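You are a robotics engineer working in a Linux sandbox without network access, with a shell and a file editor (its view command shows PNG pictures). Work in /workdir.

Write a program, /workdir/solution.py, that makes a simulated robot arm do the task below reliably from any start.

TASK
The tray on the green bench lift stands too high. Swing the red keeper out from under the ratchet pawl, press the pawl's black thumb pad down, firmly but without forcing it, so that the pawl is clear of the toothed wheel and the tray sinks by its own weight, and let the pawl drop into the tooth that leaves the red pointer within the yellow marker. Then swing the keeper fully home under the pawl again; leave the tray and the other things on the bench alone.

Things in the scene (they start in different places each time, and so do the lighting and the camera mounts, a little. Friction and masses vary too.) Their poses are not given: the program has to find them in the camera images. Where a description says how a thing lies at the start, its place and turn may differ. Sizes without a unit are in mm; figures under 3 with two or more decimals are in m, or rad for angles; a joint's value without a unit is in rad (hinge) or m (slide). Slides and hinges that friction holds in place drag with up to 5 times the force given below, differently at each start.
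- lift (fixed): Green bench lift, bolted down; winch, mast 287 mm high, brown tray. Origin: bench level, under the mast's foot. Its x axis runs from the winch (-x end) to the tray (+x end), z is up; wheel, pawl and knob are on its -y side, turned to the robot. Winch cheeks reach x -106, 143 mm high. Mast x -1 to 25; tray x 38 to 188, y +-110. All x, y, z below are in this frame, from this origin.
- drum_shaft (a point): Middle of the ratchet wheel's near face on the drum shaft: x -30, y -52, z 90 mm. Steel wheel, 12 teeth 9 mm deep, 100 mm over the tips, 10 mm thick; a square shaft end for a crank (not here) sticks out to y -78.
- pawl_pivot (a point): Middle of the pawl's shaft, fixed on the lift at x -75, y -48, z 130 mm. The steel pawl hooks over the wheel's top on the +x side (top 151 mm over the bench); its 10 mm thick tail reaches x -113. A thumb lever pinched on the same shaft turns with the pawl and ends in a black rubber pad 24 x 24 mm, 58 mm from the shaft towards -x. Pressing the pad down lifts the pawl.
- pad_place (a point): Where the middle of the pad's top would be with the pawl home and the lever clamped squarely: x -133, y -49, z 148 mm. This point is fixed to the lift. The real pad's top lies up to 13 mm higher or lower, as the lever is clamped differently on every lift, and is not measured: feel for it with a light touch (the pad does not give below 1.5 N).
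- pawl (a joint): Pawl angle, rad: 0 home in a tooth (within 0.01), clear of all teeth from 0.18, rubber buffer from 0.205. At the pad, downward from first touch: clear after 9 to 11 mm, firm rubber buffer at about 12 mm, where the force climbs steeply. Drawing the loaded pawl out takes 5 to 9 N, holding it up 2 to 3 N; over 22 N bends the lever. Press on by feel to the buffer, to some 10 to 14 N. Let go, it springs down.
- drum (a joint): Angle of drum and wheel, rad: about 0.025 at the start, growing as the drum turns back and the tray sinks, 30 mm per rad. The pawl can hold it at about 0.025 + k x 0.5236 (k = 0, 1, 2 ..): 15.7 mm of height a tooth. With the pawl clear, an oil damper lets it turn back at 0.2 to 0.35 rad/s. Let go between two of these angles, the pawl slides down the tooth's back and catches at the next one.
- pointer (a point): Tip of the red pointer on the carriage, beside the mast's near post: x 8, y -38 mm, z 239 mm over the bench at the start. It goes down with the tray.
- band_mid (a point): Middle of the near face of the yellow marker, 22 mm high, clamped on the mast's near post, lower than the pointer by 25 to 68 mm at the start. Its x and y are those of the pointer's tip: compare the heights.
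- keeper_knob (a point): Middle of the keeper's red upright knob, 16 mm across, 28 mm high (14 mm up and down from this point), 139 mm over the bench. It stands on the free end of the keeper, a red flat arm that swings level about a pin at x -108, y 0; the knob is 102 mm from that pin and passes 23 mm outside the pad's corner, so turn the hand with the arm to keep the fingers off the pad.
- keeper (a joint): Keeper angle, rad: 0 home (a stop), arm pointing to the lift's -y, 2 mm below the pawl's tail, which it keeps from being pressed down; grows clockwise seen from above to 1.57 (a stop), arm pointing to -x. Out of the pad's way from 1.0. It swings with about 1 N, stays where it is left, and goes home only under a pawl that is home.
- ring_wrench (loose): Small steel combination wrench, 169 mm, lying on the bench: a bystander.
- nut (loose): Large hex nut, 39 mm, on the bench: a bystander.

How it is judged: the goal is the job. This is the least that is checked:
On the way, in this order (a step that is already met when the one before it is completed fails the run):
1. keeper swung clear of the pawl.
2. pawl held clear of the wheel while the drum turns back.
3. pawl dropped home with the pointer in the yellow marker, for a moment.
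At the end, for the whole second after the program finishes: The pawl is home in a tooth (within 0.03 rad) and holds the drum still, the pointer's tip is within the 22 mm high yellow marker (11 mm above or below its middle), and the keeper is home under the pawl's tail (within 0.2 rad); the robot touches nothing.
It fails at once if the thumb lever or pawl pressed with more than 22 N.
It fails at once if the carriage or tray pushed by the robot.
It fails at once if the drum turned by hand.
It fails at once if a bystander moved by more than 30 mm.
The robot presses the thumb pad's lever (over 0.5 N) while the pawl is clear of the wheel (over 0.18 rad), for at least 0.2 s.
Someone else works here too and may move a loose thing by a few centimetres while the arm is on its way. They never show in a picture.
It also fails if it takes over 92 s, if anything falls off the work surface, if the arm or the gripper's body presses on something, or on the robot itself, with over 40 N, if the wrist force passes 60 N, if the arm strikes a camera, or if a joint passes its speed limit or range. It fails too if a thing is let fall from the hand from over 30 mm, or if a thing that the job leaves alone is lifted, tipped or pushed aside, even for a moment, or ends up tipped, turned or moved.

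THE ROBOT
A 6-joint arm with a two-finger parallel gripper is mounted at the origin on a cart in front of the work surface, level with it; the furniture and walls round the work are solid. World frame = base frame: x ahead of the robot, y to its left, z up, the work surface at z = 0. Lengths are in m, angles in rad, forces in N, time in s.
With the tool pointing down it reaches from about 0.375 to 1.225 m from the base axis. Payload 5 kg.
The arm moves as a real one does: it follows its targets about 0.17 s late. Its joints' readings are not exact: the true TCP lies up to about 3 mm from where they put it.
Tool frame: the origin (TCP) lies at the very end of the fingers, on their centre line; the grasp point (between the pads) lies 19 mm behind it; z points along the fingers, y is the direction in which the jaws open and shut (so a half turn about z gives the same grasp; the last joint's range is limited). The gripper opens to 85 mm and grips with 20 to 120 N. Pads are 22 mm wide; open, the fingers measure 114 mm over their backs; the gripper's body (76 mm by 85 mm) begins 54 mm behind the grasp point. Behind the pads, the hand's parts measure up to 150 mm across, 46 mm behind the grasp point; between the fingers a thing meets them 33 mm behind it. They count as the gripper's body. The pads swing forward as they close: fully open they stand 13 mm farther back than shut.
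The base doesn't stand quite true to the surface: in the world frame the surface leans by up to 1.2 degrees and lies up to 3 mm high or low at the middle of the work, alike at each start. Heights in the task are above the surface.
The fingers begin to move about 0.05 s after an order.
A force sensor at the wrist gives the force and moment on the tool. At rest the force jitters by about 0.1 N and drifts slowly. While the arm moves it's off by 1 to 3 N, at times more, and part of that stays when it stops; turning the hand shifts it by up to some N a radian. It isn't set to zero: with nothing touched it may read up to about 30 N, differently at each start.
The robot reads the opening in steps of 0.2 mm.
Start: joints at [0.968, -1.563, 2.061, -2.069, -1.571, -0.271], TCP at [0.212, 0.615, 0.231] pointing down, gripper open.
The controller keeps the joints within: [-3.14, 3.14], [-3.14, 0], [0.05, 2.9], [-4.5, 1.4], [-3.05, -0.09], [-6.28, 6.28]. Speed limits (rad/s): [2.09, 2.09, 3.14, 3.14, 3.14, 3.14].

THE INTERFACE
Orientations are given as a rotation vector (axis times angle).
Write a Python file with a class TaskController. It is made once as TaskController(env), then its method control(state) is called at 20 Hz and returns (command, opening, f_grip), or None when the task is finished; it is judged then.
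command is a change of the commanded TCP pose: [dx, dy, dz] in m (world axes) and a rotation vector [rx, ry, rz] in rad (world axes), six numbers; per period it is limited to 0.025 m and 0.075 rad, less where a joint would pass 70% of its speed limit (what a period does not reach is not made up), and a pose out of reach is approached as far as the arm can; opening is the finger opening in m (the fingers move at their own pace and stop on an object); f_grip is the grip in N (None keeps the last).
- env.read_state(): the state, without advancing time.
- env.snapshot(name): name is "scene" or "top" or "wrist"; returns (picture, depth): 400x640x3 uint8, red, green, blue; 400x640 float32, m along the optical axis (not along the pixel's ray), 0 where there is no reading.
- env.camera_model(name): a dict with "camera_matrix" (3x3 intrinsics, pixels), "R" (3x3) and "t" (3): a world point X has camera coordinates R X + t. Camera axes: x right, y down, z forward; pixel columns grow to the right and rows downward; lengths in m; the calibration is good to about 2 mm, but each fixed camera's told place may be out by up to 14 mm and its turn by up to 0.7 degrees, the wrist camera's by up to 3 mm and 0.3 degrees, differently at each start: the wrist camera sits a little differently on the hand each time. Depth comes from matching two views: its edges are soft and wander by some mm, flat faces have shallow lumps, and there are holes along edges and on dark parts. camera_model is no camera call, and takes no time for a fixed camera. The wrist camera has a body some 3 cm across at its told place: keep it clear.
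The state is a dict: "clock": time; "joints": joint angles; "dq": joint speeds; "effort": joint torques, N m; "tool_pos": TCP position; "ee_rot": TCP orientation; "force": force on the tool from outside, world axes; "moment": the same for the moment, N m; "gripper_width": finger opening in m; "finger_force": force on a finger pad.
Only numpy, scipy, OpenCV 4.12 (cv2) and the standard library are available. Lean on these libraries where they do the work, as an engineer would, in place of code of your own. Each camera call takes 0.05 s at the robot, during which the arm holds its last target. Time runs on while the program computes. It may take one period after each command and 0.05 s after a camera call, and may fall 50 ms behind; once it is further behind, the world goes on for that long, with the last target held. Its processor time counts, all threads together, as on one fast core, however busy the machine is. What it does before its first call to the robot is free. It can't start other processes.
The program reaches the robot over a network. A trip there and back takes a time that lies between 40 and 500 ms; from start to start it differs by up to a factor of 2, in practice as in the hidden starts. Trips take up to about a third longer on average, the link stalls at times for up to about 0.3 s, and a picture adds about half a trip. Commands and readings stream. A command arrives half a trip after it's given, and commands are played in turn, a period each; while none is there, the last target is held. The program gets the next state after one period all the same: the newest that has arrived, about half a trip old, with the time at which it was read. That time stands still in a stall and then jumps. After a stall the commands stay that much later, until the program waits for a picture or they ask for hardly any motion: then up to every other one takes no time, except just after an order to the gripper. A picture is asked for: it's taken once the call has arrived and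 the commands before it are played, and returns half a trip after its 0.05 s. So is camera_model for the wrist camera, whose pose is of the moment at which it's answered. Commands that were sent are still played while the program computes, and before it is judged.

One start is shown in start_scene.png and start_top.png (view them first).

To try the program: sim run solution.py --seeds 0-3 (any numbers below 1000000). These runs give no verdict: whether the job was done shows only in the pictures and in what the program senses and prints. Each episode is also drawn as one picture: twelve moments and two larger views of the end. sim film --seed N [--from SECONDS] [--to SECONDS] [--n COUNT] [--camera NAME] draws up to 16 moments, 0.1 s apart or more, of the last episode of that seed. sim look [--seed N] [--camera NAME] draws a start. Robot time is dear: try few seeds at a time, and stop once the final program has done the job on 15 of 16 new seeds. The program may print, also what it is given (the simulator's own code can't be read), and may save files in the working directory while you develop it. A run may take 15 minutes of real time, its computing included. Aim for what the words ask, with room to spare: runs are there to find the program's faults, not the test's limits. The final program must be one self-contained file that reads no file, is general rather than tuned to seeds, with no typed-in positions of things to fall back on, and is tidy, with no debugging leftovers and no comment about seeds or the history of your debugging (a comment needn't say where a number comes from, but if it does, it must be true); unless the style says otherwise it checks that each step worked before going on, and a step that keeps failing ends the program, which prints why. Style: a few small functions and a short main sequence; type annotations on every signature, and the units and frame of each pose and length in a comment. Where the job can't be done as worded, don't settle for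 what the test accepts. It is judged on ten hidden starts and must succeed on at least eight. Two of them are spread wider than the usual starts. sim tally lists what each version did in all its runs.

View /workdir/start_scene.png

View /workdir/start_top.png

```bash
cd /workdir; ls -la; sim --help; sim run --help; sim look --help; sim film --help; nproc; python3 -c "import matplotlib; print(1)"
```

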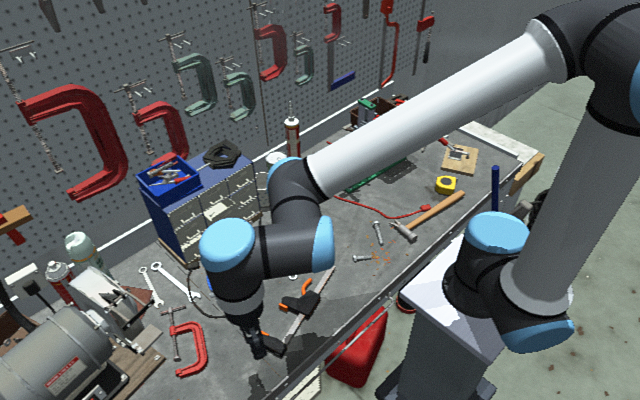

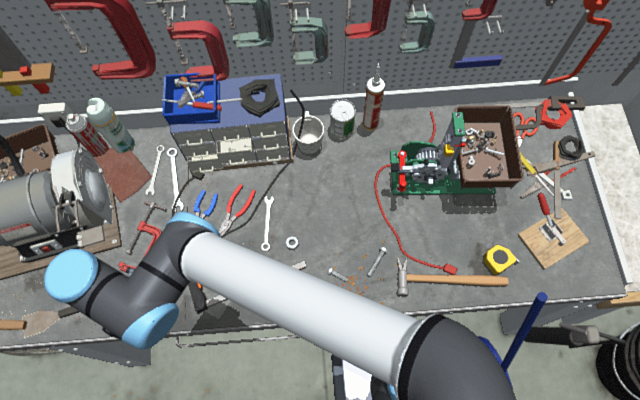

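```text
total 924
drwxr-xr-x  3 agent agent   4096 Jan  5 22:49 .
drwxr-xr-x 23 root  root    4096 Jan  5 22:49 ..
drwxr-xr-x  2 agent agent   4096 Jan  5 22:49 pics
-rw-r--r--  1 agent agent 489301 Jan  1  1970 start_scene.png
-rw-r--r--  1 agent agent 439889 Jan  1  1970 start_top.png
usage: sim [-h] {run,look,film,tally} ...

positional arguments:
  {run,look,film,tally}

options:
  -h, --help            show this help message and exit
usage: sim run [-h] [--seeds SEEDS] [--film] program

positional arguments:
  program

options:
  -h, --help     show this help message and exit
  --seeds SEEDS
  --film
usage: sim look [-h] [--seed SEED] [--camera CAMERA]

options:
  -h, --help       show this help message and exit
  --seed SEED
  --camera CAMERA
usage: sim film [-h] [--seed SEED] [--from START] [--to STOP] [--n N]
                [--camera CAMERA]

options:
  -h, --help       show this help message and exit
  --seed SEED
  --from START
  --to STOP
  --n N
  --camera CAMERA
4
Traceback (most recent call last):
  File "<string>", line 1, in <module>
    import matplotlib; print(1)
    ^^^^^^^^^^^^^^^^^
ModuleNotFoundError: No module named 'matplotlib'
```

```bash
cd /workdir; for s in 1 2 3 4 5 6; do sim look --seed $s --camera top; done; sim look --seed 1 --camera wrist; ls pics
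```

```bash
cd /workdir; mkdir -p d; cat > p0.py <<'E'
import numpy as np, pickle, time
class TaskController:
    def __init__(s, env): s.env=env
    def control(s, st):
        print(st)
        o={'st':st}
        for n in ('top','scene','wrist'):
            o[n]=(s.env.snapshot(n), s.env.camera_model(n)); m=o[n][1]
            print(n,m,-np.array(m['R']).T@m['t'], s.env.read_state()['clock'])
        pickle.dump(o,open('d/start_%d.pkl'%(abs(st['force'][0])*1000),'wb'))
        return None
E
sim run p0.py --seeds 0; ls d
```

```text
picture: /workdir/pics/look_1.png
picture: /workdir/pics/look_2.png
picture: /workdir/pics/look_3.png
picture: /workdir/pics/look_4.png
picture: /workdir/pics/look_5.png
picture: /workdir/pics/look_6.png
picture: /workdir/pics/look_7.png
look_1.png
look_2.png
look_3.png
look_4.png
look_5.png
look_6.png
look_7.png
```

```text
seed 0: ran (1.84 s)
  peaks (forces smoothed over 0.04 s; joint_speed as a share of its limit): {'wrist_N': 0.03, 'joint_speed': 0.0}
  printed:
    {'clock': 0.0, 'joints': array([ 0.96799381, -1.56330325,  2.06121136, -2.06879765, -1.57080107,
           -0.2710155 ]), 'dq': array([ 1.29626306e-03, -6.14595892e-04, -2.46762163e-03, -1.47395107e-03,
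           -2.48664404e-03,  1.40139565e-05]), 'effort': array([ 7.52102507e-01, -4.28908532e+01, -4.11674971e+01, -4.09039630e+00,
            3.22437954e-03,  1.80484539e-03]), 'tool_pos': array([0.21174662, 0.61455664, 0.23134084]), 'ee_rot': array([-2.55775617e+00, -1.82409314e+00, -1.40158374e-04]), 'force': array([  7.87872471,  15.38549721, -25.78618186]), 'moment': array([ 0.38716692, -0.47006544, -0.16162957]), 'finger_force': 0.0, 'gripper_width': 0.08536}
    top {'camera_matrix': array([[512.75979096,   0.        , 323.30216711],
           [  0.        , 512.75979096, 199.82806532],
           [  0.        ,   0.        ,   1.        ]]), 'R': array([[-0.09745208, -0.99522689, -0.00515118],
           [-0.91631992,  0.09174309, -0.38979611],
           [ 0.38840815, -0.03326631, -0.92088678]]), 't': array([0.21669444, 0.49557107, 1.27513221])} [-0.02005278  0.21261386  1.3685403 ] 0.1167
    scene {'camera_matrix': array([[446.09952932,   0.        , 318.97259857],
           [  0.        , 446.09952932, 199.46413619],
           [  0.        ,   0.        ,   1.        ]]), 'R': array([[-0.71815428, -0.6950391 , -0.0342795 ],
           [-0.47087153,  0.52162141, -0.71147109],
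           [ 0.51238115, -0.49480477, -0.70187877]]), 't': array([0.42323443, 0.24390257, 1.2806306 ])} [-0.23737659  0.80060181  1.08688532] 0.2667
    wrist {'camera_matrix': array([[447.24285468,   0.        , 324.20630108],
           [  0.        , 447.24285468, 193.58651004],
           [  0.        ,   0.        ,   1.        ]]), 'R': array([[ 0.94580025, -0.324743  ,  0.00196481],
           [-0.30911891, -0.89840838,  0.31194211],
           [-0.09953582, -0.29564229, -0.95009908]]), 't': array([-0.01918534,  0.57686597,  0.58282349])} [0.25447749 0.68433819 0.37382897] 0.5083
1 run
start_7878.pkl
```

```bash
cd /workdir; python3 -c "
import cv2,numpy as np
I=[cv2.imread(f'pics/look_{i}.png') for i in range(1,7)]
print(I[0].shape)
cv2.imwrite('d/m.png',np.vstack([np.hstack(I[i:i+2]) for i in (0,2,4)]))"
```

View /workdir/d/m.png

View /workdir/pics/look_7.png

```text
(400, 640, 3)
```

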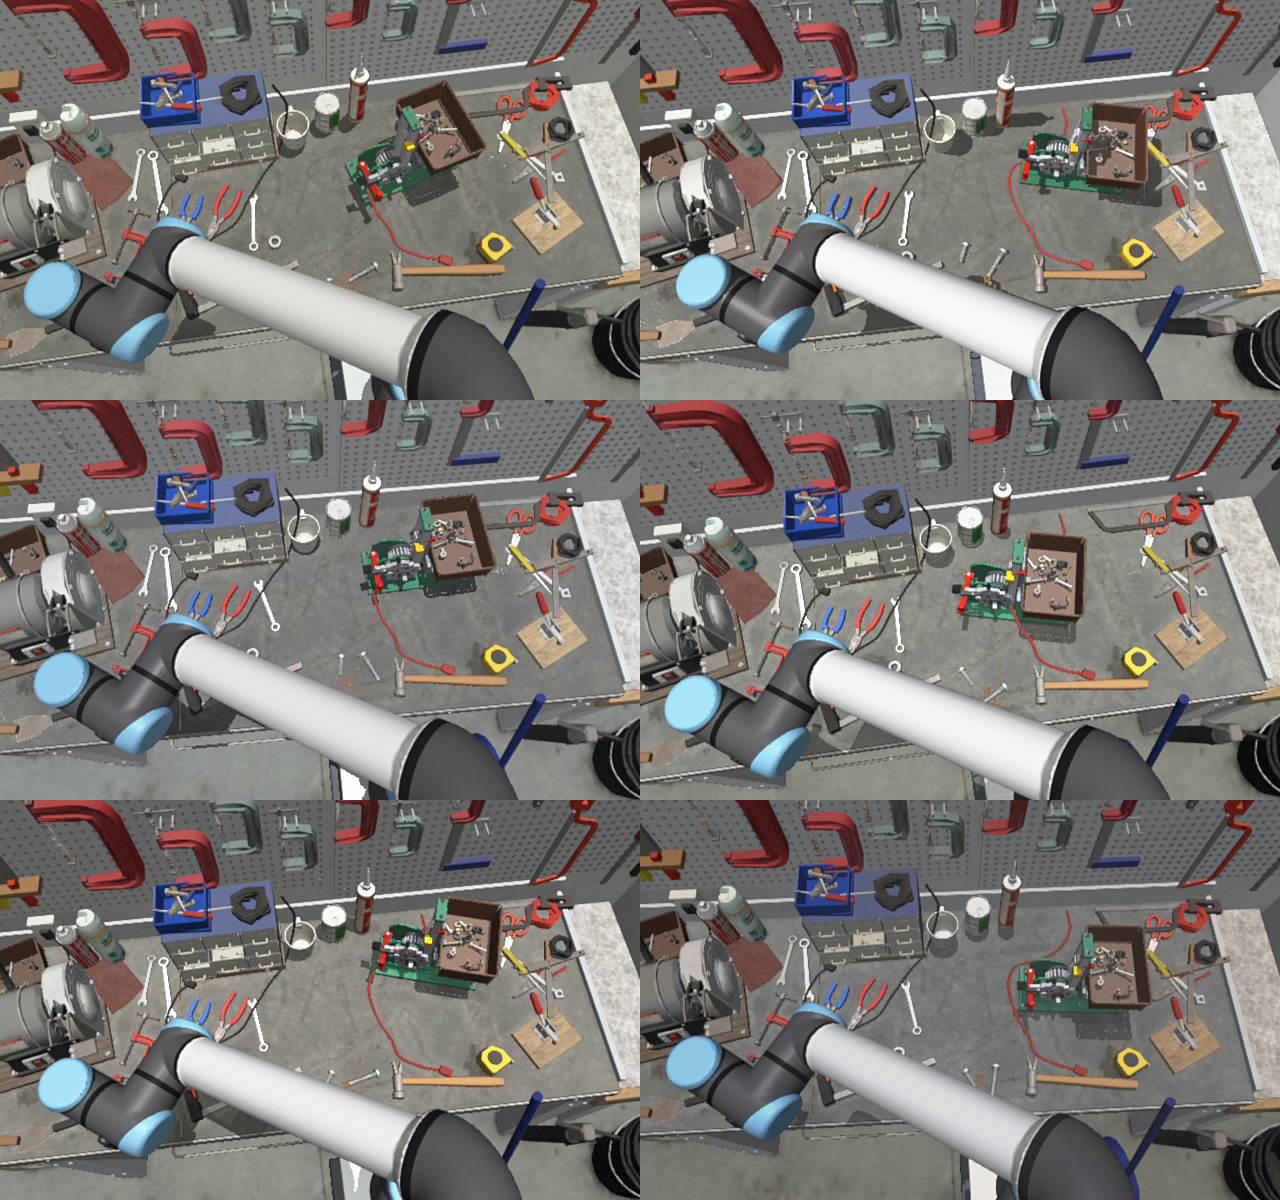

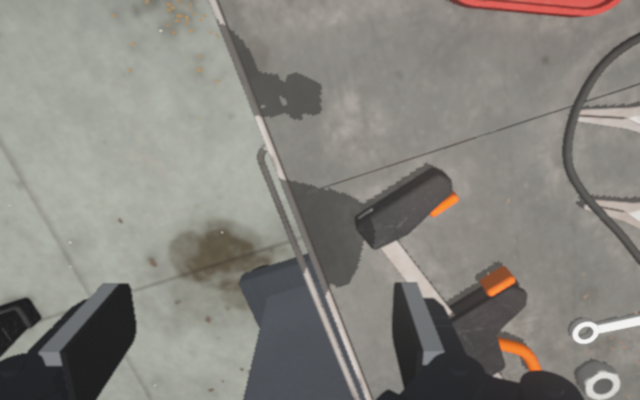

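```bash
cd /workdir; cat > u.py <<'E'
import numpy as np, cv2, pickle
def cloud(dep,m):
    K=m['camera_matrix'];v,u=np.indices(dep.shape)
    c=np.stack([(u-K[0,2])/K[0,0]*dep,(v-K[1,2])/K[1,1]*dep,dep],-1)
    return (c-m['t'])@m['R']
E
python3 -c "
from u import *
o=pickle.load(open('d/start_7878.pkl','rb'))
(im,d),m=o['top'];P=cloud(d,m)
z=cv2.applyColorMap(np.clip(P[...,2]/.32*255,0,255).astype('u1'),cv2.COLORMAP_TURBO);z[d==0]=0
c=lambda a:cv2.resize(a[80:230,360:550],None,fx=4,fy=4,interpolation=0)
cv2.imwrite('d/m.png',np.hstack([c(im[...,::-1]),c(z)]))
h=cv2.cvtColor(im,cv2.COLOR_RGB2HSV)
for u,v in [(458,122),(449,150),(402,185),(402,160),(500,170),(430,190),(480,190),(350,200),(490,115)]:print(u,v,P[v,u],im[v,u],h[v,u])
"
```

View /workdir/d/m.png

```text
458 122 [ 0.69622338 -0.22784906  0.13679479] [234 236 236] [ 90   2 236]
449 150 [ 0.61787706 -0.18985355  0.12482718] [146 122 110] [ 10  63 146]
402 185 [ 0.57442977 -0.06781769  0.01531977] [ 64 119  91] [ 75 118 119]
402 160 [ 0.58980057 -0.05229742  0.14588541] [172 176 181] [107  13 181]
500 170 [ 0.52210202 -0.29424578  0.17300853] [114  95  83] [ 12  69 114]
430 190 [ 0.55670583 -0.14944372  0.0010313 ] [124 122 117] [ 21  14 124]
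480 190 [ 0.5422734  -0.29436445  0.00082075] [66 64 61] [18 19 66]
350 200 [0.54631806 0.086847   0.00626158] [115 114 110] [ 24  11 115]
490 115 [ 0.70017356 -0.31445442  0.15274703] [75 53 44] [  9 105  75]
```

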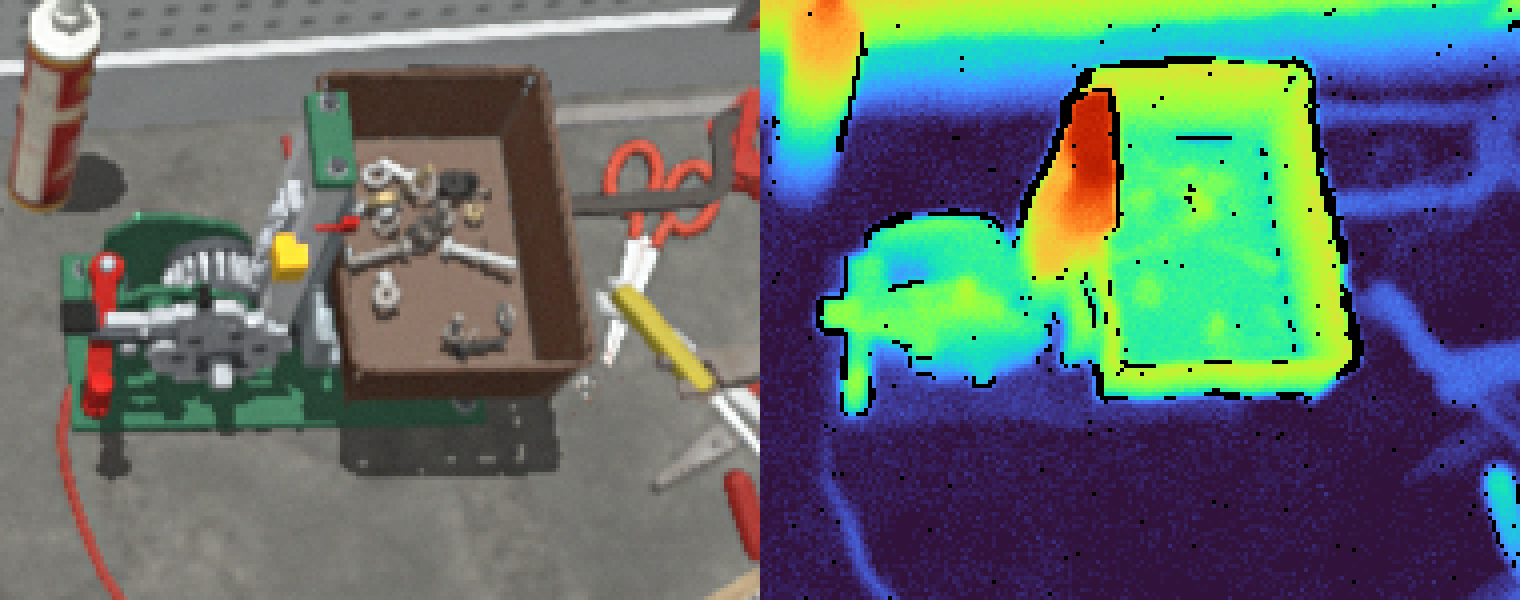

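```bash
cd /workdir; cat > p1.py <<'E'
import numpy as np, pickle, cv2
from scipy.spatial.transform import Rotation as Rot
def cloud(dep,m):
    K=m['camera_matrix'];v,u=np.indices(dep.shape)
    c=np.stack([(u-K[0,2])/K[0,0]*dep,(v-K[1,2])/K[1,1]*dep,dep],-1)
    return (c-m['t'])@m['R']
def big(mask):
    n,l,s,_=cv2.connectedComponentsWithStats(mask.astype('u1'));return l==1+np.argmax(s[1:,4])
class TaskController:
    def __init__(s, env): s.env=env; s.g=None
    def control(s, st):
        s.st=st
        if s.g is None:
            s.p=st['tool_pos'].copy(); s.r=Rot.from_rotvec(st['ee_rot']); s.g=s.main()
        c=next(s.g,None)
        return None if c is None else (c,0.085,20)
    def move(s,p,r):
        d=p-s.p; w=(r*s.r.inv()).as_rotvec()
        n=int(max(np.linalg.norm(d)/.3,np.linalg.norm(w)/.7,.6)*20)
        for k in np.diff((1-np.cos(np.linspace(0,np.pi,n+1)))/2): yield np.r_[d,w]*k
        s.p,s.r=p,r
    def main(s):
        o={}; tag=int(abs(s.st['force'][0])*1000)
        (im,d),m=o['top']=s.env.snapshot('top'),s.env.camera_model('top')
        P=cloud(d,m);h=cv2.cvtColor(im,cv2.COLOR_RGB2HSV).astype(int)
        cap=np.median(P[big((abs(h[...,0]-75)<15)&(h[...,1]>70)&(abs(P[...,2]-.287)<.03)&(P[...,0]<.8))],0)
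        red=((h[...,0]<6)|(h[...,0]>172))&(h[...,1]>150)&(abs(P[...,2]-.135)<.04)&(abs(np.linalg.norm(P[...,:2]-cap[:2],axis=-1)-.14)<.04)
        k=P[red].mean(0); yaw=np.arctan2(*(k-cap)[1::-1])-np.arctan2(-55,-120)
        R=Rot.from_euler('z',yaw); O=np.r_[cap[:2],0]-R.apply([.012,0,0]); print(tag,cap,k,np.degrees(yaw))
        o['O']=O;o['yaw']=yaw
        down=Rot.from_matrix(np.array([[0,-1,0],[-1,0,0],[0,0,-1.]]))
        yield from s.move(s.p+[0,0,.13],s.r)
        for i,(p,rv) in enumerate([((-.125,-.08,.33),(0,0,0)),((-.12,-.08,.21),(0,0,0)),((-.07,-.13,.25),(.45,0,0)),((-.11,-.12,.22),(.5,0,-.6)),((-.03,-.13,.25),(.6,0,0))]):
            yield from s.move(O+R.apply(p),R*Rot.from_euler('xyz',rv)*down)
            for _ in range(12): yield np.zeros(6)
            o[i]=s.env.snapshot('wrist'),s.env.camera_model('wrist'); st=s.env.read_state(); o['st%d'%i]=st
            if i==1:
                for n in('top','scene'): o[n+'2']=s.env.snapshot(n),s.env.camera_model(n)
            print(i,st['clock'],(st['tool_pos']-s.p).round(4),(Rot.from_rotvec(st['ee_rot'])*s.r.inv()).as_rotvec().round(3),st['joints'].round(2),st['force'].round(1))
        pickle.dump(o,open('d/v_%d.pkl'%tag,'wb'))
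E
sim run p1.py --seeds 0; python3 -c "
from u import *
o=pickle.load(open('d/v_7878.pkl','rb'))
I=[o[k][0][0][...,::-1] for k in (0,1,2,3,4,'top2','scene2','top')]
cv2.imwrite('d/m.png',np.vstack([np.hstack(I[i:i+2]) for i in (0,2,4,6)]))"
```

View /workdir/d/m.png

```text
seed 0: ran (11.88 s, 0.05 s of it while the program computed)
  peaks (forces smoothed over 0.04 s; joint_speed as a share of its limit): {'wrist_N': 1.75, 'joint_speed': 0.64}
  printed:
    7878 [ 0.63274806 -0.13912865  0.28738735] [ 0.59794002 -0.00887391  0.12774975] 260.3380072620151
    0 4.0667 [-0.  0. -0.] [ 0.  0. -0.] [-0.29 -1.76  2.05 -1.86 -1.57 -3.26] [ -1.7   8.  -25.6]
    1 5.4833 [ 0. -0.  0.] [ 0.  0. -0.] [-0.3  -1.67  2.21 -2.11 -1.57 -3.27] [ -1.6   7.8 -25.6]
    2 7.1917 [ 0.  0. -0.] [ 0.  0. -0.] [-0.5  -2.    2.51 -2.51 -1.43 -3.44] [ -0.4   7.8 -29.1]
    3 8.8667 [0. 0. 0.] [0. 0. 0.] [-0.18 -1.82  2.48 -2.66 -1.84 -2.61] [  0.7  11.3 -29.5]
    4 10.55 [-0.  0.  0.] [ 0.  0. -0.] [-0.65 -2.05  2.6  -2.67 -1.31 -3.55] [  0.4   7.8 -30.1]
seed 0 drawn, picture: /workdir/pics/film_2_0.png
1 run
```

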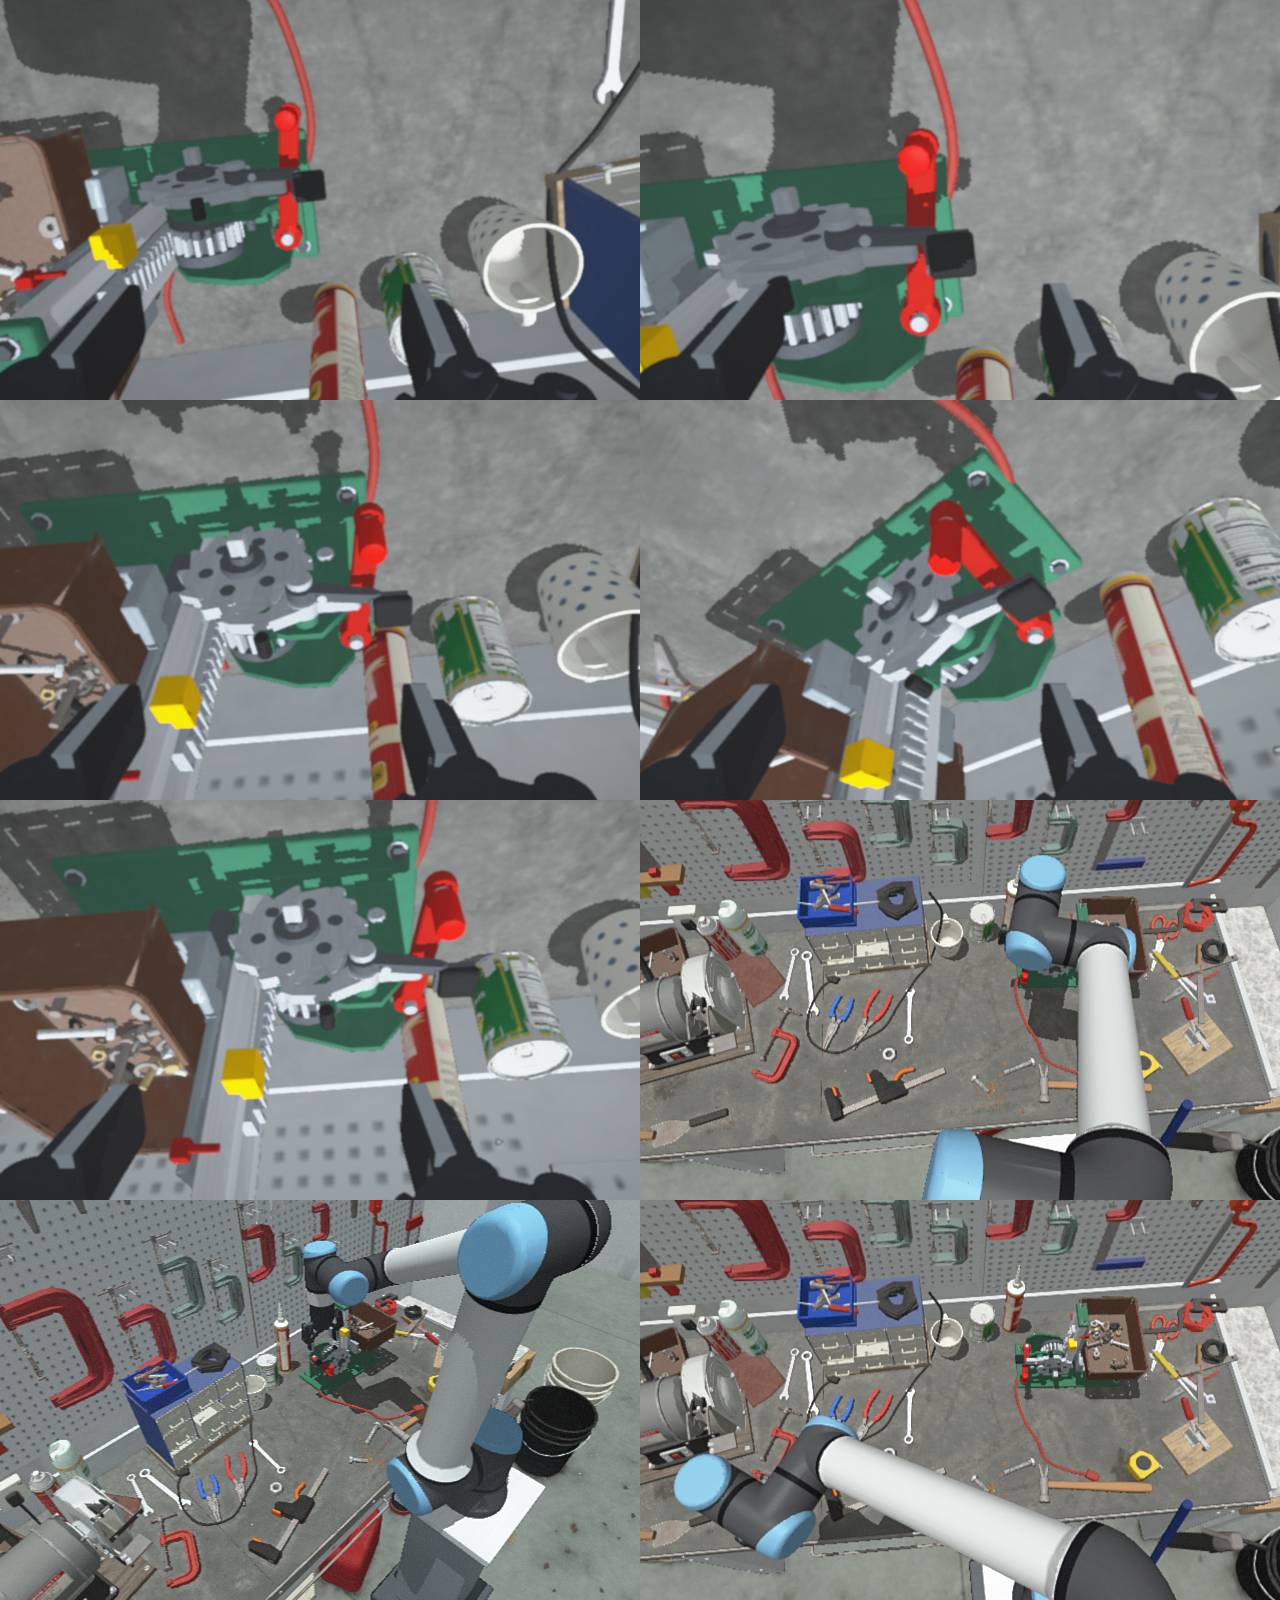

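```bash
cd /workdir; cat > a1.py <<'E'
from u import *
from scipy.spatial.transform import Rotation as Rot
o=pickle.load(open('d/v_7878.pkl','rb'))
R=Rot.from_euler('z',o['yaw']).as_matrix()
rows=[]
for k,(x0,y0) in ((1,(160,110)),(4,(130,160)),(0,(150,60))):
    (im,d),m=o[k];P=(cloud(d,m)-o['O'])@R
    val=(P[...,2]-.11)/.06 if k!=4 else (P[...,1]+.07)/.06
    z=cv2.applyColorMap(np.clip(val*255,0,255).astype('u1'),cv2.COLORMAP_TURBO);z[d==0]=0
    c=lambda a:cv2.resize(a[y0:y0+240,x0:x0+200],None,fx=3,fy=3,interpolation=0)
    rows.append(np.vstack([c(im[...,::-1]),c(z)]))
cv2.imwrite('d/m.png',np.hstack(rows))
for k,pts in {1:[(275,160),(280,135),(282,190),(282,210),(280,290),(279,323),(293,318),(312,253),(310,150),(340,380)],0:[(286,120),(287,239),(311,185),(110,252),(115,232),(50,275),(25,325)],4:[(240,262),(240,287),(215,346),(200,347),(180,350),(451,126),(410,208),(460,182)],2:[(373,152),(356,242),(393,210)]}.items():
    (im,d),m=o[k];P=(cloud(d,m)-o['O'])@R;h=cv2.cvtColor(im,cv2.COLOR_RGB2HSV)
    print(k,((-m['R'].T@m['t']-o['O'])@R*1000).round())
    for u,v in pts: print('  ',u,v,(P[v,u]*1000).round(1),im[v,u],h[v,u])
E
python3 a1.py
```

View /workdir/d/m.png

```text
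1 [-138. -160.  352.]
   275 160 [-115.6 -110.7  153.5] [246  58  51] [  1 202 246]
   280 135 [-116.1 -118.1  131.6] [173  38  34] [  1 205 173]
   282 190 [-115.6  -86.9  124. ] [230  54  45] [  1 205 230]
   282 210 [-115.2  -75.1  123.1] [121  37  33] [  1 185 121]
   280 290 [-112.8  -26.6  124.8] [227  53  44] [  1 206 227]
   279 323 [-112.1   -8.1  130.1] [230 237 242] [103  13 242]
   293 318 [-119.9   -7.7  124.4] [224  52  44] [  1 205 224]
   312 253 [-132.1  -62.2  150. ] [41 42 43] [105  12  43]
   310 150 [-127.4  -83.5   11. ] [195  91  86] [  1 143 195]
   340 380 [-151.5  100.    51.5] [115  36  35] [  0 177 115]
0 [-143. -160.  472.]
   286 120 [-116.2 -110.3  153.8] [244  59  52] [  1 201 244]
   287 239 [-112.5   -7.6  130.1] [224 232 238] [103  15 238]
   311 185 [-133.4  -60.5  149.1] [38 39 40] [105  13  40]
   110 252 [ -2.4 -31.4 204.6] [165 133  10] [ 24 240 165]
   115 232 [ -4.6 -43.1 198.5] [148 119  10] [ 24 238 148]
   50 275 [ 14.7 -34.8 242.1] [198  44  37] [  1 207 198]
   25 325 [  2.  -31.5 286. ] [51 90 73] [ 77 110  90]
4 [ -48. -276.  322.]
   240 262 [  0.8 -45.4 195.8] [175 143  10] [ 24 240 175]
   240 287 [  0.8 -36.3 207.2] [247 242  10] [ 29 245 247]
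   215 346 [  9.7 -38.7 242.4] [117  35  31] [  1 187 117]
   200 347 [ 18.3 -36.2 242.1] [121  37  32] [  2 188 121]
   180 350 [ 29.1 -34.8 243.2] [117  35  32] [  1 185 117]
   451 126 [-113.3 -115.3  155.4] [244  47  39] [  1 214 244]
   410 208 [-111.   -11.   132.5] [229 236 242] [104  14 242]
   460 182 [-130.8  -65.   151.7] [64 66 67] [100  11  67]
2 [ -88. -264.  344.]
   373 152 [-114.4 -113.4  155.3] [243  45  39] [  1 214 243]
   356 242 [-111.7  -11.5  132.8] [226 233 240] [105  15 240]
   393 210 [-130.9  -64.5  151.4] [63 65 66] [100  12  66]
```

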